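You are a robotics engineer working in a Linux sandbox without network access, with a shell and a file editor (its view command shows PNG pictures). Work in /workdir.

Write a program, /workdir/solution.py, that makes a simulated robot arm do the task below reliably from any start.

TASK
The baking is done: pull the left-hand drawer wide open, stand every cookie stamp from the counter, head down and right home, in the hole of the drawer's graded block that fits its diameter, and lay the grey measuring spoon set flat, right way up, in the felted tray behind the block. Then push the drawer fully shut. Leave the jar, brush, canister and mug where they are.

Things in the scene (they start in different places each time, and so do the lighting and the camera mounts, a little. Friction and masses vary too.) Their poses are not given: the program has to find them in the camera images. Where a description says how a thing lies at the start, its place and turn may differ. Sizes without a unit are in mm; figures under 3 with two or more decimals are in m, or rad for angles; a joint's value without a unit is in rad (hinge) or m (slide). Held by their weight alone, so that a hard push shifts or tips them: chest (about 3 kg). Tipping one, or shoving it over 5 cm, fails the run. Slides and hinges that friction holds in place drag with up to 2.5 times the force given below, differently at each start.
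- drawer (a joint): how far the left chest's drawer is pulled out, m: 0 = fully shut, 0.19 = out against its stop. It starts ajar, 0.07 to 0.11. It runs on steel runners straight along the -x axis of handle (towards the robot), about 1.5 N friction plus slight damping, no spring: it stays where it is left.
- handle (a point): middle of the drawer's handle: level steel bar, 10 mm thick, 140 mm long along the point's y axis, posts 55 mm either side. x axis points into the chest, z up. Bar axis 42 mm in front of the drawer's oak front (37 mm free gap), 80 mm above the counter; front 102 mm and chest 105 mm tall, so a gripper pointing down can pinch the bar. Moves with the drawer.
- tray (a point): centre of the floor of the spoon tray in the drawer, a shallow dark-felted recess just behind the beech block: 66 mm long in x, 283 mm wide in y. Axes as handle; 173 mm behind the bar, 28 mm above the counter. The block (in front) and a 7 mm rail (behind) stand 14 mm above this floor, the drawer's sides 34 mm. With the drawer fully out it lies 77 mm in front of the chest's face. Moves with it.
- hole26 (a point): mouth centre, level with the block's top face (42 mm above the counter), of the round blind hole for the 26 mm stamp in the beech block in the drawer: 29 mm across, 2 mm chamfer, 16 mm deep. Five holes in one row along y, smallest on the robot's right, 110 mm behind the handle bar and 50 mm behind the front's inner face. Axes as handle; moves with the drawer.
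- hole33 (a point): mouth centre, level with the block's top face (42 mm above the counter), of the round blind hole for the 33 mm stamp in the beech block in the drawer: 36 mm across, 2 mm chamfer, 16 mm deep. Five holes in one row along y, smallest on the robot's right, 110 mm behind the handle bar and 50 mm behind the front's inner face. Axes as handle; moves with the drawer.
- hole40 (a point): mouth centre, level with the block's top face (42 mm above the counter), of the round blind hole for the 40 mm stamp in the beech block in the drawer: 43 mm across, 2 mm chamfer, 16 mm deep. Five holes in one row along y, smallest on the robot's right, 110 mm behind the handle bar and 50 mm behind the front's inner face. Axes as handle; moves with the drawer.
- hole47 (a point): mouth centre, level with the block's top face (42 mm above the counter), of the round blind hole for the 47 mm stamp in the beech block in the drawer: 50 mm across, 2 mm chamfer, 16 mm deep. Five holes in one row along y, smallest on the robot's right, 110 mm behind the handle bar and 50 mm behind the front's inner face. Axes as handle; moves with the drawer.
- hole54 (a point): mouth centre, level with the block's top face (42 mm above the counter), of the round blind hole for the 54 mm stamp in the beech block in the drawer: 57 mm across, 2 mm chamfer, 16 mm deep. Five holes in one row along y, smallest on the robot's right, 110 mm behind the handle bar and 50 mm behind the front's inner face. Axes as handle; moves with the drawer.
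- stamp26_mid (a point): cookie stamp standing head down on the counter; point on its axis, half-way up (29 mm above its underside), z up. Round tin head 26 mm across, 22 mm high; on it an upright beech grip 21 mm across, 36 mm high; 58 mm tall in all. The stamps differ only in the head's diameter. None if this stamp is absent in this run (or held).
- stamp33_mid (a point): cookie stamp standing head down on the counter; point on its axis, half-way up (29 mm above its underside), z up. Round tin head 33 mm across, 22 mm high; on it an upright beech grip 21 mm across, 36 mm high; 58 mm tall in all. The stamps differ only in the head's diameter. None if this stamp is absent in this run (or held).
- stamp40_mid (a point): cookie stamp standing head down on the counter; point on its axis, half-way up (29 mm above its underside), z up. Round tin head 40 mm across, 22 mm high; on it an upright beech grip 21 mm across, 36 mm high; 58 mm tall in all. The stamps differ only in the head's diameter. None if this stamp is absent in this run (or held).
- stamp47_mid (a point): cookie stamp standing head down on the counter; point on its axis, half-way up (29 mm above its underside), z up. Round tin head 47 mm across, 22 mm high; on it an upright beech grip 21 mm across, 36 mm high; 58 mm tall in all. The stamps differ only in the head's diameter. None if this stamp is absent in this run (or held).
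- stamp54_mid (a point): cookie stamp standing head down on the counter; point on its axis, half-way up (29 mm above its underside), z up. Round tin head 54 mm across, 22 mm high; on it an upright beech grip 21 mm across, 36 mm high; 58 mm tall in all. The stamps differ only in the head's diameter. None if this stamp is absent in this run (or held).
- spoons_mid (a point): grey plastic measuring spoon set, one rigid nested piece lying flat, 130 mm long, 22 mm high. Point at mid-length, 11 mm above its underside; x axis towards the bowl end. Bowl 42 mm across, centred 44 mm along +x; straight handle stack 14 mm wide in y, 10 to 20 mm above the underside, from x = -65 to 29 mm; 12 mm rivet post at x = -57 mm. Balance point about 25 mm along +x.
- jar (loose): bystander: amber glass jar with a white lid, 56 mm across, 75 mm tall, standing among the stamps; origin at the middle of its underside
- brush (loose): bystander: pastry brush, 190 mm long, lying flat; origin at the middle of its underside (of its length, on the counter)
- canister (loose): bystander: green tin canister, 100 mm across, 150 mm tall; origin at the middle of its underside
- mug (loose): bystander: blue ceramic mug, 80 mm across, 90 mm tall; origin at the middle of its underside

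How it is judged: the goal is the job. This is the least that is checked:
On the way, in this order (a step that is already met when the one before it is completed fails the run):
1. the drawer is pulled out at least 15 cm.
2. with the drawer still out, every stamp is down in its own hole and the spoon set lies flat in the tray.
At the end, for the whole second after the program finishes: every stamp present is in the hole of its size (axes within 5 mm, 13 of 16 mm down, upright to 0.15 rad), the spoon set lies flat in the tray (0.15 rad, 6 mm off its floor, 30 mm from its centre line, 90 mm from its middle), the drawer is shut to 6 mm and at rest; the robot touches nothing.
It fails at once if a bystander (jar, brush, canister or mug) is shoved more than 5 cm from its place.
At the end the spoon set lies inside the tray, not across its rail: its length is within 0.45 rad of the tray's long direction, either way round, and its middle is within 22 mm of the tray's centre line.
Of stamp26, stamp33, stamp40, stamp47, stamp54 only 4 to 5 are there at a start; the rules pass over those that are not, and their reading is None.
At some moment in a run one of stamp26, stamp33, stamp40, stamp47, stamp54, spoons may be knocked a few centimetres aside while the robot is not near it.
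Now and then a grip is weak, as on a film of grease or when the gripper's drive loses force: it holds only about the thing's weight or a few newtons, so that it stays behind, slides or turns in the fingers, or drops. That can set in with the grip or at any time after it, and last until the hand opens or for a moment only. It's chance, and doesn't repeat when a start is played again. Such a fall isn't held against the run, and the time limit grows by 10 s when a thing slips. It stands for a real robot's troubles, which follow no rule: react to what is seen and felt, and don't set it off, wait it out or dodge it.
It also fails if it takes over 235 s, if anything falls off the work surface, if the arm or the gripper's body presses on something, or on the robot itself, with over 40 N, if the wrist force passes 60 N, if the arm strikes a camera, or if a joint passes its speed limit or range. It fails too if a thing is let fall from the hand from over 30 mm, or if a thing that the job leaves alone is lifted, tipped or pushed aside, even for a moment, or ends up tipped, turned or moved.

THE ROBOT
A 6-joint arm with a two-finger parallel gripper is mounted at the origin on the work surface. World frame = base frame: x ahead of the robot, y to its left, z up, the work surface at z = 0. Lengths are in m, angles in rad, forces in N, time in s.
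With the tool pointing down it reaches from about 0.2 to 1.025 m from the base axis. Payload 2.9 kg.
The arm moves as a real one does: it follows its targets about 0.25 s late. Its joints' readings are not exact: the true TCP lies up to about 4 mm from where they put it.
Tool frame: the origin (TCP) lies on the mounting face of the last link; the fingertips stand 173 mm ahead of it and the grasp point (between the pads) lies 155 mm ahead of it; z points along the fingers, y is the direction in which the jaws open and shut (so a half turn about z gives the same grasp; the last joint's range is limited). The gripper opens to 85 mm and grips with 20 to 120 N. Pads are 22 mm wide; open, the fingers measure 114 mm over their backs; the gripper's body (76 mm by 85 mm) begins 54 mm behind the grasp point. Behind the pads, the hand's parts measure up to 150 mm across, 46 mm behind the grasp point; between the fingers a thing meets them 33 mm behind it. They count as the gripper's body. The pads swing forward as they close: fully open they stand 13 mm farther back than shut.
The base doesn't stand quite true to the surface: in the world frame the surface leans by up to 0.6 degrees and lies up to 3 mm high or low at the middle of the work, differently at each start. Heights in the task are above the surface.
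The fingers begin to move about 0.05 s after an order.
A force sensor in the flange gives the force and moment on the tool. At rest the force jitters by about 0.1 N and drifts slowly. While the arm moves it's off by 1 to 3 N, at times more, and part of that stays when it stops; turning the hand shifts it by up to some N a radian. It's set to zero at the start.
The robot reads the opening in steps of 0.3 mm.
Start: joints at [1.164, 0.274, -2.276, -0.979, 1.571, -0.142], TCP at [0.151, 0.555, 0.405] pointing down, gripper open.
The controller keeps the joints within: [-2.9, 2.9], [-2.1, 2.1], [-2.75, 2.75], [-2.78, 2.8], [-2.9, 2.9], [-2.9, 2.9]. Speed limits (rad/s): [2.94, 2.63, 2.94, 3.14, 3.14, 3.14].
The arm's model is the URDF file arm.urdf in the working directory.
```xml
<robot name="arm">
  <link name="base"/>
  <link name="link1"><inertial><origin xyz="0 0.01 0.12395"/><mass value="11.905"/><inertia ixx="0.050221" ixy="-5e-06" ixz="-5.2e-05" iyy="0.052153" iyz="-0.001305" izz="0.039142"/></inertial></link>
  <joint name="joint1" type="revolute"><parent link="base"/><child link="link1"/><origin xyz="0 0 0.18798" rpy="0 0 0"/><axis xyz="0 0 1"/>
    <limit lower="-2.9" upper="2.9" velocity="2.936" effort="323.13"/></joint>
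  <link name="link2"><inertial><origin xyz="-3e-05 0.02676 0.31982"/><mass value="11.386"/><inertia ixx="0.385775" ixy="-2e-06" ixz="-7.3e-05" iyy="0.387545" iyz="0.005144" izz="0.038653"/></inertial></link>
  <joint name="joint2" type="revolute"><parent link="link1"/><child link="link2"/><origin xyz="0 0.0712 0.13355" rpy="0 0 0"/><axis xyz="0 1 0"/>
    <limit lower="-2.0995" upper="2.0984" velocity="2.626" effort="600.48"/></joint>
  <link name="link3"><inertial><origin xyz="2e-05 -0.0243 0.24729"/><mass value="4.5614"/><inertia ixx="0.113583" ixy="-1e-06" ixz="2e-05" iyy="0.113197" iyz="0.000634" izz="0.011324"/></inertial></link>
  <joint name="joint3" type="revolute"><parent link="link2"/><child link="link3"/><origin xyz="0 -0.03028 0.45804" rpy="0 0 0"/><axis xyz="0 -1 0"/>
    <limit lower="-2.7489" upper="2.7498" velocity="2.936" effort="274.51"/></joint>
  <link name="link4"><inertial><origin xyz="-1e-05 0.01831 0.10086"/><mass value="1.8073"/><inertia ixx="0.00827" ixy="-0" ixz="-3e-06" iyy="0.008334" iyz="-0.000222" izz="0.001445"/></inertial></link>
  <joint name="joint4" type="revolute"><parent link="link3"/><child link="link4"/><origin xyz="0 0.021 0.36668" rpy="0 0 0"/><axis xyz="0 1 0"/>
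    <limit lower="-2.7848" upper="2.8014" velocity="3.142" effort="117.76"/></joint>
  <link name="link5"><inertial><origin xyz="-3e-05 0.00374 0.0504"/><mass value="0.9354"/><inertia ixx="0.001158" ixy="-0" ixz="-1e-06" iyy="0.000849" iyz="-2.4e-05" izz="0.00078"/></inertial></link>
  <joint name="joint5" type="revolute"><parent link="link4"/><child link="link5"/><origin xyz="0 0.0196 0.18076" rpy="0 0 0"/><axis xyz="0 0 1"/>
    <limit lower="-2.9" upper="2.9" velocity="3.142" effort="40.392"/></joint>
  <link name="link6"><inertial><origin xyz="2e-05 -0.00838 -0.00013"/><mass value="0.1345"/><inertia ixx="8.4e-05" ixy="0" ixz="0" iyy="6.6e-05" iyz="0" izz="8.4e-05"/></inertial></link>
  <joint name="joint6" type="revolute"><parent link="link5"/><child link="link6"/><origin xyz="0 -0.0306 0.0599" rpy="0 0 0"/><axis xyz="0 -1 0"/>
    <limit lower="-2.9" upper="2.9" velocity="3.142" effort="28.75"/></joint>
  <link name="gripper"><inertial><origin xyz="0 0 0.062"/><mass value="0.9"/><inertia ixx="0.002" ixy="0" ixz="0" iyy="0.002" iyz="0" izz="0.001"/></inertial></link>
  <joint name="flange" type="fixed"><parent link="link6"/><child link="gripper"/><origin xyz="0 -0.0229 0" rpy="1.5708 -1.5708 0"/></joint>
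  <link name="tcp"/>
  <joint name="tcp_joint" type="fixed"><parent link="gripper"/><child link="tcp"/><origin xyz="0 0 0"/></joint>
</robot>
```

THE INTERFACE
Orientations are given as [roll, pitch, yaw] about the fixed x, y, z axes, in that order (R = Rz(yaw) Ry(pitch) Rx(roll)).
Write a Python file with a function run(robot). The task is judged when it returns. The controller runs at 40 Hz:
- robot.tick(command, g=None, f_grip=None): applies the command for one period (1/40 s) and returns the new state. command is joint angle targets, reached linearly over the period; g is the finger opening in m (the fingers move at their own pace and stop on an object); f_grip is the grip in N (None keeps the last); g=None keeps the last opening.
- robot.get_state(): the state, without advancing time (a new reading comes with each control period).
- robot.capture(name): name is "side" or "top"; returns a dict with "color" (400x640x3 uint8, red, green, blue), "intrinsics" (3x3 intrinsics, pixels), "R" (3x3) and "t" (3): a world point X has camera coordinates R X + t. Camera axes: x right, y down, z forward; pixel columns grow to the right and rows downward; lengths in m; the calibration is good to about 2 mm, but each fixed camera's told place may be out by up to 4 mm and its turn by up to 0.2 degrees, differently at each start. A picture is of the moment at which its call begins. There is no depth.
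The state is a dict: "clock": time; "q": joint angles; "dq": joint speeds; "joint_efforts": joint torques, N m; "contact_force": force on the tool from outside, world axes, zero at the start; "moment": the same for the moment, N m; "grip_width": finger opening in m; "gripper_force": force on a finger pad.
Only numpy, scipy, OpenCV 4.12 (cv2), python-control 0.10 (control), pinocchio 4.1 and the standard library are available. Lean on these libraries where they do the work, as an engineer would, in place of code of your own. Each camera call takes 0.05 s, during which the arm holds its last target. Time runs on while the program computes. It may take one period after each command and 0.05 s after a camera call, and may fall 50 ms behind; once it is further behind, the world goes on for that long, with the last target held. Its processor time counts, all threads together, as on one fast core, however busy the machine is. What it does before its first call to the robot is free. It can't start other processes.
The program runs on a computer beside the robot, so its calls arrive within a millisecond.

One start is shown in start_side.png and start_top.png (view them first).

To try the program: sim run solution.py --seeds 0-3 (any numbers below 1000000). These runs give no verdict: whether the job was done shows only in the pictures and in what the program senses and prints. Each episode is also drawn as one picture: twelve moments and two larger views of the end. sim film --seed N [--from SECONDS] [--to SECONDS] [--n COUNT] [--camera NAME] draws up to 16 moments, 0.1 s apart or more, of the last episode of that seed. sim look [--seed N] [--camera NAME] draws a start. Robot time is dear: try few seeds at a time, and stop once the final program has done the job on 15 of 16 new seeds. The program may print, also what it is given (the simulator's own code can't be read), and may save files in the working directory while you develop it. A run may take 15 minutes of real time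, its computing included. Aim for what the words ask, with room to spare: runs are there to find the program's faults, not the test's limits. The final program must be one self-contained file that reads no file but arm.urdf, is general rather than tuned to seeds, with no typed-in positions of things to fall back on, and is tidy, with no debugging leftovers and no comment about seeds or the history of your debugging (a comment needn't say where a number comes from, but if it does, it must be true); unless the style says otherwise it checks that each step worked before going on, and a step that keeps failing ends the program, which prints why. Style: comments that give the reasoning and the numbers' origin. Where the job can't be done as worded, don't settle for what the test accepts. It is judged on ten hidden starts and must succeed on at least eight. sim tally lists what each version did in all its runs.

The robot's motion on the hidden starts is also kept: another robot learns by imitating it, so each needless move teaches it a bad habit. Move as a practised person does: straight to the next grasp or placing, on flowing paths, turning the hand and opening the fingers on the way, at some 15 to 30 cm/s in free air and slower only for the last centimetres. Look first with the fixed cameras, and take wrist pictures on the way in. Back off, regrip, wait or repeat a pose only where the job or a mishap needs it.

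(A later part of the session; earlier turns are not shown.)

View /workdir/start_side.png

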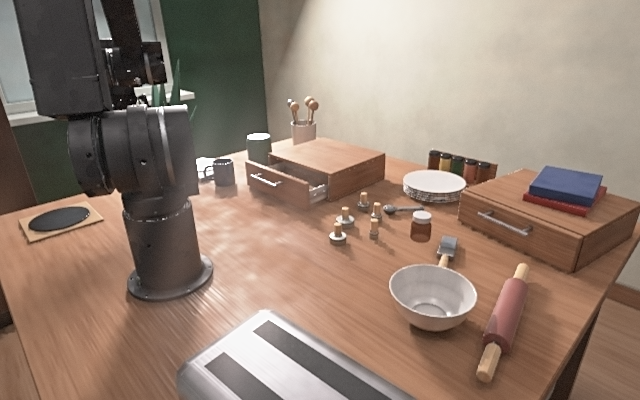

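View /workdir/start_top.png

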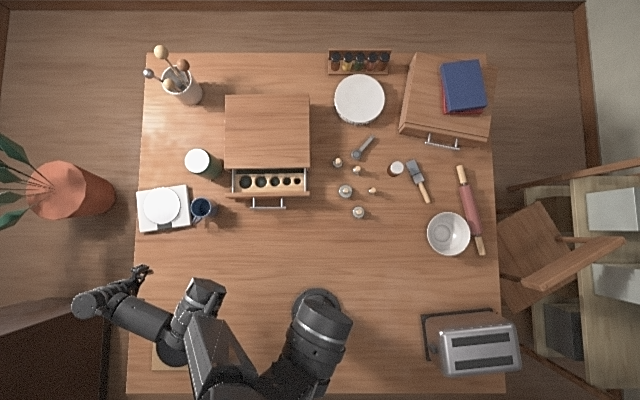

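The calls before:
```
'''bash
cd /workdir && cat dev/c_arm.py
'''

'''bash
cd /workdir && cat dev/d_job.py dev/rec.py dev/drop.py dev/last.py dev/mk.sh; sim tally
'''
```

```text
# -------------------------------------------------------------------- hand and paths
# A pose is (x, y, z, yaw, lean_x, lean_y): the grasp point, the heading of the line in
# which the jaws move, and the angle by which the tool's top leans towards +x and +y.

GRASP_DEPTH, TIP_DEPTH = 0.155, 0.018  # TCP to grasp point, grasp point to fingertips


def make_pose(at, z, yaw, lean=0j):
    return np.array([at.real, at.imag, z, yaw, lean.real, lean.imag])


def place_of(pose):
    return pose[..., 0] + 1j * pose[..., 1]


def lean_of(pose):
    return pose[..., 4] + 1j * pose[..., 5]


def orientation(pose):
    """Tool-to-world rotation(s)."""
    pose = np.atleast_2d(pose)
    c, s, zero = np.cos(pose[:, 3]), np.sin(pose[:, 3]), np.zeros(len(pose))
    down = np.array([[-s, c, zero], [c, s, zero], [zero, zero, zero - 1]]).transpose(2, 0, 1)
    lean = Rotation.from_rotvec(np.column_stack([-pose[:, 5], pose[:, 4], zero]))
    return lean.as_matrix() @ down


def reach_margin(pose):
    """How much nearer the base a pose could lie before the elbow folds to its limit.

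    From the URDF: the wrist stands 81.5 mm off the arm's plane; joint 4 lies 241 mm
    back from the tool's axis and 208.5 mm up it from the grasp point; and with the
    elbow 0.02 rad short of its limit it is 191 mm from the shoulder (321.5 mm high).
    """
    at = place_of(pose)
    heading = np.angle(at) - np.arcsin(0.0815 / abs(at))
    lean = (lean_of(pose) * turn(-heading)).real
    out = np.sqrt(abs(at) ** 2 - 0.0815 ** 2) + 0.2085 * np.sin(lean) - 0.241 * np.cos(lean)
    up = pose[..., 2] + 0.2085 * np.cos(lean) + 0.241 * np.sin(lean) - 0.3215
    return out - np.sqrt(np.maximum(0.191 ** 2 - up ** 2, 0))


def reachable(pose, top=0.17):
    """Whether the pose and the column of air above it are within reach."""
    column = np.repeat(pose[..., None, :], 8, -2)
    column[..., 2] = np.linspace(pose[..., 2], top, 8, axis=-1)
    return reach_margin(column).min(-1) >= 0


def hand_balls(opening):
    """The hand as balls (x, y, z, radius) in the tool frame, about the grasp point.

    A finger is 14.5 mm thick at the pad and flares to 32.5 mm at the knuckle, 51 mm
    from its tip (114 and 150 mm across at 85 mm open); the body starts 72 mm up
    and the wrist is about as thick.
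    """
    half, balls = opening / 2, [(0, 0, up, 0.043) for up in (0.102, 0.15, 0.2, 0.26)]
    for side in (-1, 1):
        for x in (-0.004, 0.004):
            balls += [(x, side * (half + 0.0085), 0.007, 0.008),
                      (x, side * (half + 0.012), 0.021, 0.009),
                      (x, side * (half + 0.015), 0.036, 0.012),
                      (1.5 * x, side * (half + 0.019), 0.053, 0.014)]
        balls += [(0, side * (0.3 * half + 0.043), up, 0.02) for up in (0.075, 0.1)]
    return np.array(balls) * [1, 1, -1, 1] + [0, 0, TIP_DEPTH, 0]


def box(frame, x0, x1, y0, y1, top):
    return frame.world(complex(x0 + x1, y0 + y1) / 2), frame.yaw, (x1 - x0) / 2, (y1 - y0) / 2, 0, top


def pillar(at, radius, top):
    return at, 0, 0, 0, radius, top


def clearance(poses, balls, obstacles):
    """For each pose, the least gap between the balls it carries and the obstacles."""
    poses, table = np.atleast_2d(poses), np.array(obstacles)
    yaw, half_x, half_y, radius, top = table[:, 1:].real.T
    centres = balls[:, :3] @ orientation(poses).transpose(0, 2, 1) + poses[:, None, :3]
    p = (place_of(centres)[..., None] - table[:, 0]) * turn(-yaw)
    beside = np.hypot(np.maximum(abs(p.real) - half_x, 0), np.maximum(abs(p.imag) - half_y, 0))
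    gap = np.hypot(np.maximum(beside - radius, 0), np.maximum(centres[..., 2:] - top, 0))
    return (gap.min(2) - balls[:, 3]).min(1)


def line(start, goal):
    return np.linspace(start, goal, 40)


def arch(start, goal, height, rounding, straight):
    """Up, across and down in one curve.

    `rounding` is the share of the way across that each of the two bends takes, and
    `straight` the lengths at both ends that stay vertical.
    """
    low = [min(z + s, height) for z, s in zip((start[2], goal[2]), straight)]
    t, ramp = np.linspace(0, 1, 16), np.linspace(0, 1, 4)[:-1]
    across = np.concatenate([0 * ramp, rounding[0] * t ** 2,
                             np.linspace(rounding[0], 1 - rounding[1], 14)[1:-1],
                             1 - rounding[1] * (1 - t) ** 2, 1 + 0 * ramp])
    poses = start + across[:, None] * (goal - start)
    poses[:, 2] = np.concatenate([start[2] + (low[0] - start[2]) * ramp,
                                  height - (height - low[0]) * (1 - t) ** 2, np.full(12, height),
                                  height - (height - low[1]) * t ** 2,
                                  (goal[2] + (low[1] - goal[2]) * ramp)[::-1]])
    bow = np.sin(np.pi * across)  # bow outwards where the chord passes too near the base
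    outward = place_of(poses) / abs(place_of(poses))
    outward *= bow * max(0, np.max(-reach_margin(poses) / np.maximum(bow, 0.1)))
    poses[:, 0] += outward.real
    poses[:, 1] += outward.imag
    return poses


def plan_arch(start, goal, balls, obstacles, straight):
    """The lowest and roundest arch that keeps 12 mm from everything.

    Near its ends it may come as close as going straight up from there would.
    """
    span = abs(place_of(goal - start)) + 1e-6
    floor = max(0.11, start[2], min(start[2] + straight[0], 0.14), goal[2] + straight[1])
    for height in np.arange(floor, max(floor, 0.25) + 0.01, 0.015):
        bends = [None, None]
        for bend in (0.25, 0.15, 0.09, 0.05, 0.025, 0.012):
            share = min(0.5, bend / span)
            poses = arch(start, goal, height, (share, share), straight)
            upright = np.repeat([start, goal], len(poses) // 2, 0)
            upright[:, 2] = poses[:, 2]
            wanted = np.minimum(0.012, clearance(upright, balls, obstacles) - 0.001)
            clear = (clearance(poses, balls, obstacles) >= wanted).reshape(2, -1)
            bends = [b or (share if ok else None) for b, ok in zip(bends, clear.all(1))]
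            if all(bends):
                return arch(start, goal, height, bends, straight)
            if bend < 0.1 and not (clear[0, -6:].all() and clear[1, :6].all()):
                break  # too low on the way across
    return arch(start, goal, height, (share, share), straight)


DT = 0.025
CRUISE, ACCELERATION = 0.28, 0.8


def timed(path, speed, creep, acceleration):
    """Sample a path at each control period; `creep` = (length, speed) of a slow end.

    Returns the poses and the length of path left at each.
    """
    metric = np.array([1, 1, 1, 0.17, 0.25, 0.25])  # m per rad: turns stay under 1.7 rad/s
    along = np.concatenate([[0], np.cumsum(np.linalg.norm(np.diff(path, axis=0) * metric, axis=1))])
    s = np.linspace(0, along[-1] + 1e-6, max(6, int(along[-1] / 0.002)))
    path = np.column_stack([np.interp(s, along, column) for column in path.T])
    bend = np.linalg.norm(np.gradient(np.gradient(path * metric, s, axis=0), s, axis=0), axis=1)
    v = np.minimum(speed, np.sqrt(1.1 / (np.convolve(bend, np.ones(5) / 5, "same") + 1e-6)))
    left = s[-1] - s
    if creep:
        v = np.minimum(v, np.sqrt(creep[1] ** 2 + 0.7 * np.maximum(left - creep[0], 0)))
    v[0] = v[-1] = 0.015
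    gain = 2 * acceleration * s
    v2 = np.minimum.accumulate(v * v - gain) + gain
    v = np.sqrt(np.minimum.accumulate((v2 + gain)[::-1])[::-1] - gain)
    clock = np.concatenate([[0], np.cumsum(2 * np.diff(s) / (v[1:] + v[:-1]))])
    s_at = np.interp(np.arange(-DT, clock[-1] + 3 * DT, DT), clock, s)
    table = np.column_stack([np.interp(s_at, s, column) for column in (*path.T, left)])
    table = uniform_filter1d(table, 4, axis=0, mode="nearest")  # eases the jerk
    return table[:, :6], table[:, 6]


# ------------------------------------------------------------------------------- arm

def sideways(wrench, lever=0.2):
    """The level force on the hand, from the moment it makes `lever` below the sensor.

    The moments are good to 0.05 N this way, while the forces wander by newtons.
    """
    return complex(-wrench[4], wrench[3]) / lever


class Arm:
    """Streams poses of the grasp point and keeps the sensors' recent readings.

    Logged motion shows the joints following 0.1 s late through a 0.14 s lag, with a
    friction dead band that an integrator works off at 5/s.  The commands undo the lag
    and about 70 % of the dead band, so millimetre moves happen and stops are prompt.
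    """
    LAG = 0.14
    DEAD_BAND = np.array([2.8, 4.5, 3.8, 3.1, 3.4, 3.4]) * 1e-3
    # Capsules round the arm, sized from the pictures: joint, two ends in its frame, radius.
    HULL = ((2, (0, 0.03, 0), (0, 0.03, 0.4), 0.08),
            (3, (0, -0.01, 0), (0, 0.075, 0), 0.09),
            (3, (0, -0.02, 0), (0, -0.03, 0.367), 0.058),
            (4, (0, -0.085, 0), (0, 0.02, 0), 0.062),
            (4, (0, 0.02, 0), (0, 0.02, 0.24), 0.048),
            (6, (0, 0.07, 0), (0, -0.17, 0), 0.045),
            (6, (-0.055, -0.12, 0), (0.055, -0.12, 0), 0.04),
            (6, (0, -0.12, -0.04), (0, -0.12, 0.04), 0.03))

    def __init__(self, robot):
        self.model = pin.buildModelFromUrdf("arm.urdf")
        tcp = self.model.frames[self.model.getFrameId("tcp")]
        grasp = tcp.placement * pin.SE3(np.eye(3), np.array([0, 0, GRASP_DEPTH]))
        self.frame = self.model.addFrame(
            pin.Frame("grasp", tcp.parentJoint, grasp, pin.FrameType.OP_FRAME))
        self.data = self.model.createData()
        self.robot, self.state = robot, robot.get_state()
        self.q = np.array(self.state["q"])
        self.moved = self.offset = self.integral = self.observed = np.zeros(6)
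        self.sent = deque([self.q] * 5, maxlen=5)  # targets of the last 0.1 s
        self.wrenches = deque([np.zeros(6)] * 16, maxlen=16)
        tool = self.forward(self.q)
        self.pose = np.array([*tool.translation, np.arctan2(*tool.rotation[1::-1, 1]), 0, 0])
        self.opening, self.grip = 0.085, 40

    @property
    def clock(self):
        return self.state["clock"]

    @property
    def width(self):
        return self.state["grip_width"]

    def forward(self, q):
        pin.framesForwardKinematics(self.model, self.data, np.asarray(q))
        return self.data.oMf[self.frame].copy()

    def tool(self):
        """Where the joints' readings put the grasp point."""
        return self.forward(self.state["q"])

    def balls(self):
        """Balls (x, y, z, radius) that enclose the arm, to mask it in pictures."""
        self.tool()
        return np.array([(*self.data.oMi[joint].act(p), radius) for joint, a, b, radius in self.HULL
                         for p in np.linspace(a, b, 6)])

    def wrench(self, newest=1, oldest=None):
        """Force and moment, averaged from `oldest` to `newest` periods ago."""
        return np.mean([self.wrenches[-k] for k in range(newest, (oldest or newest) + 1)], 0)

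    def friction_offset(self, speed):
        """What each joint's target needs in addition to carry it through its dead band.

        That is the dead band less the servo's integrator, which is predicted while a
        joint is driven and observed while it is not.  It rests in contact and at speed.
        """
        wrench, band = self.wrench(), self.DEAD_BAND
        slow = abs(speed).max() < 0.3
        rate = 5 * DT * (slow and wrench[2] < 4 and abs(sideways(wrench)) < 2)
        error = self.sent[0] - self.state["q"]
        load = np.clip(self.observed + (1 + rate) * error, -band, band)
        self.observed = np.where(abs(self.moved) > 1e-4, band * np.sign(self.moved), load) - error
        driven = np.minimum(1, abs(speed) / 0.006)
        needed = driven * (band * np.sign(speed) - self.integral)
        self.integral = (self.integral + (rate * self.offset if slow else 0.2 * needed)
                         + 0.25 * (1 - driven) * (self.observed - self.integral))
        return needed

    def tick(self, pose=None, periods=1):
        self.pose = self.pose if pose is None else pose
        rotation, q = orientation(self.pose)[0], self.q
        for _ in range(3):
            tool = self.forward(q)
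            error = np.concatenate([self.pose[:3] - tool.translation,
                                    pin.log3(rotation @ tool.rotation.T)])
            q = q + np.linalg.solve(pin.computeFrameJacobian(
                self.model, self.data, q, self.frame, pin.LOCAL_WORLD_ALIGNED), error)
        speed = (q - self.q) / (periods * DT)
        offset = (self.offset + self.friction_offset(speed)) / 2
        command = q + offset + self.LAG * (speed + (offset - self.offset) / DT)
        command = np.clip(command, self.model.lowerPositionLimit + 0.002,
                          self.model.upperPositionLimit - 0.002)
        before = np.array(self.state["q"])
        self.state = self.robot.tick(command, self.opening, self.grip)
        self.q, self.offset, self.moved = q, offset, (self.state["q"] - before) / periods
        self.sent.extend(q - speed * DT * k + offset for k in range(periods)[::-1])
        self.wrenches.append(np.concatenate([self.state["contact_force"], self.state["moment"]]))

    def wait(self, seconds):
        for _ in range(round(seconds / DT)):
            self.tick()

    def follow(self, path, speed=CRUISE, creep=None, stop=None, glance=None,
               acceleration=ACCELERATION):
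        """Run along a path; returns what `stop(length left)` said if it ended the move.

        `glance` = (length left, function) calls the function once on the way; the shift
        of the goal that it returns is blended in, and None calls the move off.
        """
        poses, left = timed(np.array(path), speed, creep, acceleration)
        k, periods, verdict = 0, 1, None
        while k < len(poses) and not verdict:
            self.tick(poses[k], periods)
            verdict, periods, rest = stop and stop(left[k]), 1, len(poses) - 1 - k
            if glance and left[k] <= glance[0] and rest > 3 and not verdict:
                shift, glance, periods = glance[1](), None, 3  # a picture takes two periods
                if shift is None:
                    verdict = "changed"
                else:
                    u = np.minimum(1, np.arange(1, rest + 1) / min(16, rest))
                    poses[k + 1:, :2] += np.outer(u * u * (3 - 2 * u), [shift.real, shift.imag])
            k += periods
        if verdict in ("changed", "lost", "weak"):  # nothing is in the way, so brake gently
            for at in k - 1 + np.cumsum(np.linspace(0.9, 0.1, 9)):
                self.tick(np.array([np.interp(at, np.arange(len(poses)), p) for p in poses.T]))
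        return verdict

    def squeeze(self):
        """Close until the fingers stop, or press with most of the ordered force."""
        self.opening = 0
        self.wait(0.1)
        for _ in range(30):
            before = self.width
            self.tick()
            if before - self.width < 0.0005 and (self.state["gripper_force"] > 0 or self.width < 0.002):
                break

    def release(self, opening):
        self.opening = opening
        self.wait(0.125)
```

```text
# ----------------------------------------------------------------------- calibration

def parts(z):
    return np.array([z.real, z.imag])


class Estimate:
    """A Kalman filter for constants that are measured linearly."""

    def __init__(self, spreads):
        self.mean, self.cov = np.zeros(len(spreads)), np.diag(spreads) ** 2

    def doubt(self, row):
        return np.sqrt(row @ self.cov @ row)

    def learn(self, row, surprise, noise):
        """A surprise of more than 3 sigma is likelier a mishap, and counts for less."""
        variance = self.doubt(row) ** 2 + noise ** 2
        gain = self.cov @ row / variance / max(1, surprise ** 2 / (9 * variance)) ** 2
        self.mean = self.mean + gain * surprise
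        self.cov = self.cov - np.outer(gain, row @ self.cov)


class HandEye:
    """Turns a place seen by the camera into the arm's own frame.

    The wrist's cap shows an offset that varies linearly over the counter (the task's
    tolerances allow some 5 mm and 4 mm/m).  The fingertips differ from the cap by a
    little more, part of which turns with the base; each seated stamp shows that.
    """

    def __init__(self):
        self.cap = Estimate([0.005, 0.004, 0.004] * 2)
        self.tip = Estimate([0.001] * 4)

    @staticmethod
    def cap_basis(at):
        return np.outer([1, 1j], [1, at.real - 0.5, at.imag]).ravel()

    @staticmethod
    def tip_basis(at):
        return np.outer([1, 1j], [1, at / abs(at)]).ravel()

    def cap_offset(self, at):
        return self.cap_basis(at) @ self.cap.mean

    def __call__(self, at):
        return at + self.cap_offset(at) + self.tip_basis(at) @ self.tip.mean

    def learn_cap(self, seen, felt):
        surprises = parts(felt - seen - self.cap_offset(seen))
        for row, surprise in zip(parts(self.cap_basis(seen)), surprises):
            self.cap.learn(row, surprise, 0.001)

    def learn_seat(self, stamp, pads, hole, pads_at_hole, miss):
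        """`miss` is where the hand ended less where it aimed.  `pads` point along the
        pads, in which direction the error at the stamp was carried to the hole."""
        rows = self.tip_basis(hole) / pads_at_hole - (self.tip_basis(stamp) / pads).real
        start = self.tip.mean
        for row, surprise, noise in zip(parts(rows), parts(miss / pads_at_hole), (0.0015, 0.001)):
            self.tip.learn(row, surprise - row @ (self.tip.mean - start), noise)


# ----------------------------------------------------------------------------- scene

def is_stamp(fit):
    """An upright stamp has a bright grip that is not white, and fits its model."""
    return fit.shade[0] > 1.15 * fit.shade[-1] and fit.grey[0] < 0.7 and fit.cost < 1500


class Scene:
    """Where things are, in the camera's frame."""

    def __init__(self, view):
        self.drawer = find_drawer(view)
        self.shut = Frame(self.drawer.world(find_opening(view, self.drawer)), self.drawer.yaw)
        self.jar, self.spoon = find_jar(view), find_spoon(view)
        if self.spoon is None:
            raise Failure("the spoon set is not to be seen")
        self.standing = {}  # size: place, of the stamps upright on the counter
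        self.missing = {}   # size or "spoon": where it was last known to be
        self.seated = set()
        self.count_stamps(view)

    @property
    def drawn(self):
        return -self.shut.local(self.drawer.at).real

    def hole(self, size):
        return self.drawer.world(1j * HOLE_Y[size])

    def beside_chest(self, at):
        p = self.drawer.local(at)
        return p.real < BAR_X - 0.02 or abs(p.imag) > FRONT_HALF + 0.005

    def discs(self):
        """The discs (centre, height, radius) that the jar and the spoon set cover."""
        discs = [(self.jar, JAR_TOP, 0.028)]
        if self.spoon:
            discs += [(self.spoon.world(x), 0.018, 0.007) for x in np.arange(-0.06, 0.03, 0.01)]
            discs += [(self.spoon.world(0.044), 0.018, 0.021)]
        return discs

    def count_stamps(self, view):
        """Find the stamps, and give them the distinct sizes that fit them best."""
        blobs = [b for b in find_blobs(view, self.discs())
                 if self.drawer.local(b[0]).imag < -FRONT_HALF]
        fits = [fit_stamp(view, at, max(26, across - 6), self.discs()
                          + [(o, HEAD_TOP, d / 2e3) for o, d in blobs if o != at], measure=True)
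                for at, across in blobs]
        fits = sorted(filter(is_stamp, fits), key=lambda f: f.cost)[:len(SIZES)]
        if len(fits) < 4:
            raise Failure(f"only {len(fits)} stamps are to be seen")
        fits.sort(key=lambda f: f.diameter)
        self.measured = np.array([f.diameter for f in fits])
        sizes = min(combinations(SIZES, len(fits)), key=lambda s: np.sum((self.measured - s) ** 2))
        self.standing = {s: f.at for s, f in zip(sizes, fits)}
        self.standing = {s: self.refit(view, s, at).at for s, at in self.standing.items()}

    def refit(self, view, size, guess):
        others = [(at, HEAD_TOP, s / 2e3) for s, at in self.standing.items() if s != size]
        return fit_stamp(view, guess, size, self.discs() + others)

    def update(self, view):
        """Follow up whatever is in sight; returns the things that have moved."""
        self.drawer = track_drawer(view, self.drawer) or self.drawer
        moved = set()
        if self.spoon and view.sees(self.spoon.at, 0.07):
            was, self.spoon = self.spoon, fit_spoon(view, self.spoon) or find_spoon(view)
            if self.spoon is None:
                self.missing["spoon"] = was.at
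            if not self.spoon or abs(self.spoon.world(0.06) - was.world(0.06)) > 0.004:
                moved.add("spoon")
        for size, at in list(self.standing.items()):
            if not view.sees(at, 0.032):
                continue
            fit = self.refit(view, size, at)
            if not is_stamp(fit):
                others = [o for s, o in self.standing.items() if s != size]
                fits = [self.refit(view, size, b) for b, _ in find_blobs(view, self.discs())
                        if abs(b - at) < 0.1 and self.beside_chest(b)
                        and all(abs(b - o) > 0.02 for o in others)]
                fit = min(filter(is_stamp, fits), key=lambda f: f.cost, default=None)
            if fit is None:
                self.missing[size] = self.standing.pop(size)
                moved.add(size)
            elif abs(fit.at - at) > 0.004:
                self.standing[size] = fit.at
                moved.add(size)
            else:  # the light changes as the arm moves, so views are averaged
                self.standing[size] = at + 0.25 * (fit.at - at)
        return moved

    def obstacles(self, but=None):
        """Upright prisms for everything that the hand could meet."""
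        drawer = self.drawer
        things = [box(self.shut, FRONT_INNER_X, 0.3, -0.17, 0.17, CHEST_TOP),
                  box(drawer, FRONT_OUTER_X, FRONT_INNER_X, -FRONT_HALF, FRONT_HALF, FRONT_TOP),
                  box(drawer, BAR_X - 0.005, BAR_X + 0.005, -0.07, 0.07, BAR_Z + 0.005),
                  box(drawer, FRONT_INNER_X, 0.2, -0.155, -0.1415, SIDE_TOP),
                  box(drawer, FRONT_INNER_X, 0.2, 0.1415, 0.155, SIDE_TOP),
                  box(drawer, FRONT_INNER_X, TRAY_X - 0.033, -0.15, 0.15, BLOCK_TOP),
                  pillar(self.jar, 0.028, JAR_TOP)]
        stamps = [(s, at, 0) for s, at in self.standing.items() if s != but]
        for size, at, base in stamps + [(s, self.hole(s), HOLE_FLOOR) for s in self.seated]:
            things += [pillar(at, size / 2e3, base + HEAD_TOP),
                       pillar(at, GRIP_RADIUS, base + STAMP_TOP)]
        if self.spoon and but != "spoon":
            things.append(box(self.spoon, -0.065, 0.065, -0.021, 0.021, 0.022))
        return things


# ------------------------------------------------------------------------------- job

STAMP_GRASP_Z = 0.052  # fingertips 12 mm clear of the head, 24 mm of pad on the grip
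HOLE_OPENING = 0.029   # 4 mm a side: enough to let go, little enough for the drawer
SPOON_HOLD = 0.006     # as near the balance point as the pads can be, 6 mm off the bowl
INSERT_SPEED = 0.024   # the arm stops within 3 mm from this
Grasp = namedtuple("Grasp", "yaw hole_yaw tilt opening score")


def pads(yaw):
    """Unit vector along the pads' width."""
    return 1j * turn(yaw)


def wrist_allows(yaw, at):
    """The last joint stands at about bearing - yaw - 1.75 rad, and ends at 2.9 rad."""
    return abs(np.angle(at) - yaw - 1.75) < 2.5


class Job:
    def __init__(self, robot):
        self.robot, self.arm, self.to_arm = robot, Arm(robot), HandEye()
        self.slope = Estimate([0.008, 0.008])  # of the counter: 0.6 degrees and joint errors
        self.tries = Counter()
        self.scene = Scene(self.look(3))
        self.say(f"stamps {sorted(self.scene.standing)}, measured {self.scene.measured.round(1)}")

    def say(self, text):
        print(f"{self.arm.clock:5.1f} s  {text}")

    def attempt(self, step, limit=5):
        self.tries[step] += 1
        if self.tries[step] > limit:
            raise Failure(f"{limit} tries were not enough to {step}")

    def look(self, shots=1):
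        """Take pictures, mask the arm in them and check the hand against the camera."""
        cap = self.arm.tool().act(np.array([0, 0, -GRASP_DEPTH - CAP_HEIGHT]))
        view = View([self.robot.capture("top") for _ in range(shots)])
        balls, felt = self.arm.balls(), complex(*cap[:2])
        view.hide(balls[balls[:, 2] > cap[2] + 0.1])
        if on_counter(felt) and view.sees(felt, 0.02, cap[2]) and abs(lean_of(self.arm.pose)) < 0.25:
            seen = find_cap(view, felt - self.to_arm.cap_offset(felt), cap[2])
            if seen is not None:
                self.to_arm.learn_cap(seen, felt)
        view.hide(balls)
        return view

    def survey(self):
        moved = self.scene.update(self.look())
        if moved:
            self.say(f"moved: {', '.join(map(str, moved))}")
        return moved

    # ---- moving

    def obstacles(self, but=None):
        return [(self.to_arm(at), *rest) for at, *rest in self.scene.obstacles(but)]

    def nearest_yaw(self, yaw, at):
        """Of a grasp and its half turn, the one that needs less turning."""
        options = [y for y in yaw + np.pi * np.arange(-3, 4) if wrist_allows(y, at)]
        return min(options, key=lambda y: abs(y - self.arm.pose[3]))

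    def guard(self, zone=0.0, limit=3.0):
        """A stop condition: a force step within `zone` of the goal, or any hard knock."""
        arm, start, calm = self.arm, self.arm.clock, []

        def stop(left):
            if left >= zone:
                wrench = arm.wrench(1, 2)
                hard = max(abs(wrench[2]), abs(sideways(wrench))) > 9
                return hard and arm.clock > start + 0.35 and "knock"
            if not calm:
                calm.append(arm.wrench(1, 6))
            step = arm.wrench() - calm[0]
            calm[0] = calm[0] + 0.1 * step
            return max(step[2], abs(sideways(step))) > limit and "touch"
        return stop

    def shift(self, across=0j, up=0.0, **how):
        pose = self.arm.pose
        return self.arm.follow(line(pose, pose + make_pose(across, up, 0)), **how)

    def reach(self, goal, opening, guard, but=None, **how):
        """Go to a pose with an empty hand, setting the fingers once they are clear."""
        arm, start = self.arm, self.arm.pose

        def stop(left):
            if np.linalg.norm((arm.pose - start)[:3]) > 0.035 or left < 0.05:
                arm.opening = opening
            return guard(left)

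        balls = hand_balls(max(opening, arm.width))
        path = plan_arch(start, goal, balls, self.obstacles(but), (0.028, 0.028))
        return arm.follow(path, stop=stop, **how)

    def carry(self, goal, load, guard, **how):
        """Take a held thing, given as balls in the world, to a pose."""
        arm, start, held = self.arm, self.arm.pose, self.arm.width
        tool = arm.tool()
        balls = np.vstack([hand_balls(held), [(*tool.actInv(b[:3]), b[3]) for b in load]])

        def stop(left):
            if arm.width < held - 0.006:
                return "lost"
            if arm.state["gripper_force"] < arm.grip / 2 and arm.pose[2] < start[2] + 0.02 and left > 0.1:
                return "weak"
            return guard(left)

        path = plan_arch(start, goal, balls, self.obstacles(), (0.022, 0.035))
        verdict = arm.follow(path, stop=stop, **how)
        if verdict == "weak":  # barely off the counter, so set it back and take hold anew
            self.say("the grip has gone weak")
            self.attempt("get a firm grip")
            if arm.width < held - 0.003:
                return "lost"
            arm.follow(line(arm.pose, start), 0.06, (0.01, 0.03), self.guard(1, 5))
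            arm.release(held + 0.014)
            arm.follow(line(arm.pose, start))
            arm.squeeze()
            return self.carry(goal, load, guard, **how) if abs(arm.width - held) < 0.003 else "lost"
        return verdict

    def watch(self, thing, aim):
        """A glance for `follow`: one more look at a thing on the way to it."""
        first = aim()

        def glance():
            return None if thing in self.survey() else aim() - first
        return 0.2, glance

    def close_on(self, width):
        """Grip, looking round while the fingers close; whether `width` is between them."""
        arm = self.arm
        arm.opening = 0
        arm.tick()
        view = self.look()
        self.scene.drawer = track_drawer(view, self.scene.drawer) or self.scene.drawer
        arm.squeeze()
        return abs(arm.width + 0.0013 - width) < 0.003  # the pads give by 1.3 mm

    # ---- the drawer

    def open_drawer(self):
        """Draw the drawer out to just short of its stop, the jaws loosely round the bar.

        A hard pinch would lift the light chest, since the counter is not quite level.
        Near the base the hand must lean about the bar; beyond 0.22 rad its knuckle
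        would meet the drawer's front.
        """
        arm, scene = self.arm, self.scene
        drawer, axis = scene.drawer, turn(scene.drawer.yaw)
        yaw = self.nearest_yaw(drawer.yaw, drawer.at)

        def on_bar(side, pull, lean):  # fingertips 11 mm below the bar's axis
            at = self.to_arm(drawer.world(complex(BAR_X - pull, side)))
            return make_pose(at + 0.007 * lean * axis, BAR_Z + TIP_DEPTH - 0.011, yaw, lean * axis)

        grips = ([(0, lean) for lean in np.arange(0, 0.13, 0.03)]
                 + [(0.03, lean) for lean in np.arange(0.12, 0.225, 0.025)])
        side, pull, lean = next((side, pull, lean)
                                for pull in np.arange(STROKE - 0.004 - scene.drawn, -1, -0.005)
                                for side, lean in grips if reachable(on_bar(side, pull, lean)))
        first_lean = 0 if reachable(on_bar(side, 0, 0)) else lean / 2
< truncated lines 338-353 >
....to_arm(drawer.at) + drawer.at
        scene.drawer = Frame(drawer.world(drawer.local(bar).real - BAR_X), drawer.yaw)
        arm.release(0.018)
        self.say(f"drawer drawn out {scene.drawn * 1e3:.0f} mm")

    def slide_front(self, distance, glance=None):
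        """Slide the drawer in (or out, if negative) with closed fingers on its front's rim.

        Returns what stopped the fingers, and how far short of `distance` the drawer is.
        """
        arm, drawer = self.arm, self.scene.drawer
        axis, way = turn(drawer.yaw), np.sign(distance)
        face = self.to_arm(drawer.world(FRONT_OUTER_X if way > 0 else FRONT_INNER_X))
        at = face - way * 0.018 * axis  # the 22 mm pads go midway between front and bar
        yaw = self.nearest_yaw(drawer.yaw + np.pi / 2, at)
        start, end = (next(p for lean in np.arange(0, 0.6, 0.02) for p in
                           [make_pose(at + d * axis, FRONT_TOP + 0.002, yaw, lean * axis)]
                           if reachable(p)) for d in (0, distance + way * 0.007))
        hit = self.reach(start, 0, self.guard(0.02, 5), creep=(0.01, 0.08))
        if not hit and glance:
            hit = glance()
        if not hit:
            hit = arm.follow(line(start, end), 0.17, (0.018, 0.02), self.guard(0.015, 4),
                             acceleration=0.25)
        short = abs((complex(*arm.tool().translation[:2]) - place_of(end)) / axis)
        arm.follow(line(arm.pose, arm.pose + make_pose(-way * 0.004 * axis, 0, 0))[::39].tolist()
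                   + [arm.pose + make_pose(-way * 0.008 * axis, 0.045, 0)])
        return hit, short

    def shut_drawer(self):
        hit, short = self.slide_front(self.scene.drawn + 0.008)
        self.say(f"shut: {hit} {short * 1e3 - 8:.1f}")

    # ---- the stamps

    def plan_grasp(self, size):
        """Headings at the stamp and at its hole with room for the hand and little turning.

        A tilt about the jaws' line, kept from pick to place, brings near places in reach.
        """
        at, hole = self.to_arm(self.scene.standing[size]), self.to_arm(self.scene.hole(size))
        obstacles, now = self.obstacles(but=size), self.arm.pose[3]
        yaws = now + np.arange(-12, 13) * np.pi / 12

        def cramping(at, z, tilt, opening, room):
            poses = np.array([make_pose(at, z, yaw, tilt * pads(yaw)) for yaw in yaws])
            usable = reachable(poses) & wrist_allows(yaws, at)
            lack = np.maximum(room - clearance(poses, hand_balls(opening), obstacles), 0)
            return np.where(usable, (lack / 0.004) ** 2, np.inf)

        best = Grasp(0, 0, 0, 0, np.inf)
        for tilt in (0, 0.06, -0.06, 0.12, -0.12, 0.2, -0.2, 0.3, -0.3):
            if best.score < 8 * abs(tilt):
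                break
            place = cramping(hole, STAMP_GRASP_Z + HOLE_FLOOR, tilt, HOLE_OPENING, 0.009)
            for opening, penalty in ((0.042, 0), (0.034, 1)):
                pick = cramping(at, STAMP_GRASP_Z, tilt, opening, 0.013) + 0.5 * abs(yaws - now)
                score = (pick[:, None] + place + 0.6 * abs(yaws[:, None] - yaws)
                         + 8 * abs(tilt) + penalty)
                i, j = np.unravel_index(score.argmin(), score.shape)
                if score[i, j] < best.score:
                    best = Grasp(yaws[i], yaws[j], tilt, opening, score[i, j])
        return best

    def stow_stamp(self, size, grasp):
        arm, scene = self.arm, self.scene
        self.attempt(f"seat the {size} mm stamp", 6)

        def stamp():
            return self.to_arm(scene.standing[size])

        goal = make_pose(stamp(), STAMP_GRASP_Z, grasp.yaw, grasp.tilt * pads(grasp.yaw))
        hit = self.reach(goal, grasp.opening, self.guard(0.04, 4), size, creep=(0.006, 0.04),
                         glance=self.watch(size, stamp))
        if hit == "changed":
            return
        if hit or not self.close_on(2 * GRIP_RADIUS):
            self.say(f"the {size} mm stamp was not where it was seen ({hit})")
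            arm.release(grasp.opening)
            scene.missing[size] = scene.standing.pop(size)
            return

        tool, seen = arm.tool(), scene.standing.pop(size)
        hand = complex(*tool.translation[:2])

        def along_pads():  # the jaws centre the stamp between them, but not along the pads
            return ((self.to_arm(seen) - hand) / pads(grasp.yaw)).real

        def aim():
            return self.to_arm(scene.hole(size)) - along_pads() * pads(grasp.hole_yaw)

        first, foot = aim(), hand + along_pads() * pads(grasp.yaw)
        step = parts(first - hand)
        seat_z = tool.translation[2] + HOLE_FLOOR + step @ self.slope.mean
        doubt = self.slope.doubt(step)
        slow = BLOCK_TOP - HOLE_FLOOR + 0.007 + doubt  # time to settle above the mouth
        guard = self.guard()

        def glance():
            self.look()
            return aim() - first

        hit = self.carry(make_pose(first, seat_z, grasp.hole_yaw, grasp.tilt * pads(grasp.hole_yaw)),
                         stamp_balls(size, foot), lambda left: "there" if left < slow else guard(left),
                         creep=(slow, INSERT_SPEED), glance=(0.13, glance))
        z = hit == "there" and self.press_home(seat_z, doubt, tool.actInv(np.array([*parts(foot), 0])))
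        if z:
            miss = complex(*arm.tool().translation[:2]) - aim()
            self.slope.learn(step, z - seat_z, 0.001)
            self.to_arm.learn_seat(seen, pads(grasp.yaw), first, pads(grasp.hole_yaw), miss)
            arm.release(HOLE_OPENING)
            scene.seated.add(size)
            self.say(f"{size} mm stamp seated, {miss * 1e3:.1f} {(z - seat_z) * 1e3:.1f} pressed {self.pressed} {np.round(grasp, 2)}")
        else:
            self.say(f"{size} mm stamp not seated ({hit})")
            scene.missing[size] = place_of(arm.pose)

    def press_home(self, seat_z, doubt, foot):
        """Lower the held stamp into its hole; the hand's height once it is home, or None.

        Inside the bore the hand gives way to sideways force.  If the head bears on the
        rim it is slid towards the hole, and failing that lifted and tried where the hole
        most likely is.  `foot` is the middle of its underside in the tool's frame.
        """
        arm = self.arm
        spots = place_of(arm.pose) + grid(-0.012, 0.0121, -0.012, 0.0121, 0.0005)
        belief = (1 + (abs(spots - place_of(arm.pose)) / 0.004) ** 2) ** -2.5
        calm, first_touch, inside = arm.wrench(1, 6), None, False
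        lever = arm.tool().rotation @ (foot + [0, 0, GRASP_DEPTH])
        self.pressed = 0
        for _ in range(5):
            visited, towards = [], 0j
            while len(visited) < 28:
                x, y, z = arm.tool().translation
                wrench = arm.wrench() - calm
                side = sideways(wrench)
                if arm.width < 0.012 or z < seat_z - 0.008 - 2 * doubt:
                    return None
                if wrench[2] > 1.5 or abs(side) > 0.4:
                    first_touch = first_touch or z
                else:
                    calm = calm + 0.1 * wrench
                if wrench[2] <= 3:
                    give = min(0.004 * max(0, abs(side) - 0.2), 0.008)
                    velocity = make_pose(give * turn(np.angle(side)), -INSERT_SPEED, 0)
                elif inside or z < seat_z + 0.005 or z < first_touch - 0.011:
                    return z
                else:  # the moment about the foot tells which side of the head bears
                    visited.append(complex(x, y))
                    self.pressed += 1
                    wrench[3:] -= np.cross(lever, wrench[:3])
                    towards -= sideways(wrench)
                    speed = 0.008 * (2 < len(visited) < 22)
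                    velocity = make_pose(speed * turn(np.angle(towards)), 0, 0)
                arm.tick(arm.pose + DT * velocity)
            belief *= np.exp(1.5 * np.cos(np.angle(spots - visited[-1]) - np.angle(towards)))
            belief *= 1 - 0.9 * np.exp(-(abs(spots[..., None] - visited).min(2) / 0.0022) ** 4)
            target = spots.flat[np.argmax(blur(belief, 3))]
            self.say(f"  blocked {(z - seat_z) * 1e3:.1f} first {(first_touch - seat_z) * 1e3:.1f} at {(visited[-1] - spots[24, 24]) * 1e3:.1f} towards {towards:.1f} next {(target - spots[24, 24]) * 1e3:.1f}")
            self.shift(0j, max(first_touch + 0.003, z + 0.005) - arm.pose[2])
            self.shift(target - place_of(arm.pose), speed=0.02)
            for _ in range(6):  # a wall beside the lifted head means it was in the hole
                arm.tick()
                inside |= abs(sideways(arm.wrench() - calm)) > 1.5 and abs(target - spots.mean()) < 0.007
        return None

    # ---- the spoon set

    def stow_spoon(self):
        arm, scene = self.arm, self.scene
        self.attempt("lay the spoon set in the tray")

        def handle():
            return self.to_arm(scene.spoon.world(SPOON_HOLD))

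        yaw = self.nearest_yaw(scene.spoon.yaw + np.pi / 2, handle())
        hit = self.reach(make_pose(handle(), TIP_DEPTH + 0.006, yaw), 0.036, self.guard(0.03),
                         "spoon", creep=(0.012, 0.035), glance=self.watch("spoon", handle))
        if hit == "changed":
            return
        if hit == "touch":
            self.shift(0j, 0.005)
        spoon, scene.spoon = scene.spoon, None
        scene.missing["spoon"] = spoon.at
        if hit == "knock" or not self.close_on(0.014):
            arm.release(0.036)
            return
        hand = arm.tool().translation
        tray = self.to_arm(scene.drawer.world(TRAY_X))
        tray_yaw = self.nearest_yaw(scene.drawer.yaw, tray)
        floor_z = hand[2] + TRAY_FLOOR + (parts(tray) - hand[:2]) @ self.slope.mean
        load = np.array([(*parts(self.to_arm(spoon.world(x))), 0.016, 0.02) for x in np.linspace(-0.05, 0.045, 5)])
        hit = self.carry(make_pose(tray + SPOON_HOLD * turn(spoon.yaw + tray_yaw - yaw), floor_z - 0.008, tray_yaw),
                         load, self.guard(0.022), creep=(0.015, INSERT_SPEED))
        self.say(f"spoon {hit} {(arm.tool().translation[2] - floor_z) * 1e3:.1f}")
        if hit == "touch":
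            arm.release(0.026)
            del scene.missing["spoon"]
        else:
            scene.missing["spoon"] = place_of(arm.pose)

    def search(self, thing):
        self.say(f"search {thing}")
        self.arm.wait(0.5)
        for side in (0.5 + 0.33j, 0.5 - 0.33j)[::1 if self.arm.pose[1] < 0 else -1]:
            self.reach(make_pose(side, 0.2, self.nearest_yaw(self.arm.pose[3], side)), 0.03, self.guard())
            self.arm.wait(0.2)
            self.survey()
        del self.scene.missing[thing]

    def do(self):
        scene = self.scene
        self.open_drawer()
        while scene.standing or scene.spoon or scene.missing:
            self.survey()
            if scene.missing:
                self.search(next(iter(scene.missing)))
            elif scene.standing:
                size = max(scene.standing)
                self.stow_stamp(size, self.plan_grasp(size))
            else:
                self.stow_spoon()
        self.shut_drawer()


def stamp_balls(size, foot):
    """The lower rim of an upright stamp's head, as balls."""
    rim = foot + (size / 2e3 - 0.004) * turn(np.arange(10) * np.pi / 5)
    return np.array([(p.real, p.imag, 0.004, 0.004) for p in rim])


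def run(robot):
    try:
        Job(robot).do()
    except Failure as failure:
        print("Stopped:", failure)


# ---- development recorder
import pickle as _pk, os as _os
_run=run
class _Rec:
    def __init__(s,r): s.r=r; s.log=[]; s.shots=[]; s.last=None
    def get_state(s): s.last=s.r.get_state(); return s.last
    def tick(s,c,g=None,f=None):
        s.last=x=s.r.tick(c,g,f); a=_J[0] if _J else None
        s.log.append(np.r_[x['clock'],a.pose,a.forward(x['q']).translation,x['contact_force'],x['moment'],x['grip_width'],x['gripper_force'],g,c,x['q']]); return x
    def capture(s,n):
        c=s.r.capture(n); s.shots.append((n,s.last['clock'],s.last['q'],c)); return c
_J=[]
_init=Arm.__init__
def _i(self,robot): _init(self,robot); _J.append(self)
Arm.__init__=_i
def run(robot):
    r=_Rec(robot)
    try: _run(r)
    finally:
        k=int(abs(np.array(r.shots[0][3]['t'])).sum()*1e7)%1000000
        _pk.dump((np.array(r.log),r.shots),open('data/r_%d.pkl'%k,'wb')); print('rec',k)

# development only: let go part-way through chosen carries
_carry=Job.carry
def _c(self,goal,load,guard,**how):
    arm=self.arm; start=place_of(arm.pose); span=abs(place_of(goal)-start)
    frac=_DROPS.pop(0) if _DROPS and span>.05 and not getattr(self,'fetching',0) else None
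    def g(left):
        if frac is not None and abs(place_of(arm.pose)-start)>frac*span and arm.opening==0 and not g.done:
            arm.opening=.024; g.done=arm.clock; print('   (dropped at',np.round(arm.pose[:3],3),')')
        if g.done and arm.clock>g.done+.25: arm.opening=0
        return guard(left)
    g.done=0
    return _carry(self,goal,load,g,**how)
Job.carry=_c
import sys,pickle,cv2,numpy as np
T=[]
for a in sys.argv[1:]:
    k,*idx=a.split(':'); X,shots=pickle.load(open(f'data/r_{k}.pkl','rb'))
    for i in idx:
        n,t,q,c=shots[int(i)] if '.' not in i else min(shots,key=lambda s:abs(s[1]-float(i)))
        im=cv2.resize(c['color'][105:265,215:455,::-1],None,fx=2.7,fy=2.7,interpolation=cv2.INTER_CUBIC); cv2.putText(im,'%s %.1f'%(k,t),(5,20),0,.6,(0,255,255),2); T.append(im)
while len(T)%3:T.append(T[0]*0)
cv2.imwrite('pics/b.png',np.vstack([np.hstack(T[r:r+3]) for r in range(0,len(T),3)]))
cd /workdir; cat dev/a_head.py dev/b_vision.py dev/c_arm.py dev/d_job.py > solution.py; cat solution.py dev/rec.py > dev/run.py
version 1, dev/grab.py: 2 runs, on seeds 0-1; peak wrist force 0 N, highest fall 0 mm, largest shift of a thing to be left alone 0 mm
version 2, dev/grab.py: 22 runs, on seeds 2-23; peak wrist force 0 N, highest fall 0 mm, largest shift of a thing to be left alone 0 mm
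version 3, dev/exp.py: 1 runs, on seeds 3; peak wrist force 15 N, highest fall 0 mm, largest shift of a thing to be left alone 0 mm
version 4, dev/run.py: 1 runs, on seeds 3; peak wrist force 18 N, highest fall 2 mm, largest shift of a thing to be left alone 0 mm
version 5, dev/run.py: 3 runs, on seeds 1,3,21; peak wrist force 18 N, highest fall 4 mm, largest shift of a thing to be left alone 0 mm
version 6, dev/run2.py: 1 runs, on seeds 3; peak wrist force 19 N, highest fall 2 mm, largest shift of a thing to be left alone 0 mm
version 7, dev/run2.py: 1 runs, on seeds 3; peak wrist force 20 N, highest fall 2 mm, largest shift of a thing to be left alone 0 mm
version 8, dev/run.py: 4 runs, on seeds 3-6; peak wrist force 19 N, highest fall 1 mm, largest shift of a thing to be left alone 0 mm
version 9, dev/run2.py: 2 runs, on seeds 6-7; peak wrist force 8 N, highest fall 61 mm, largest shift of a thing to be left alone 0 mm
The program as it stands hasn't run.
```

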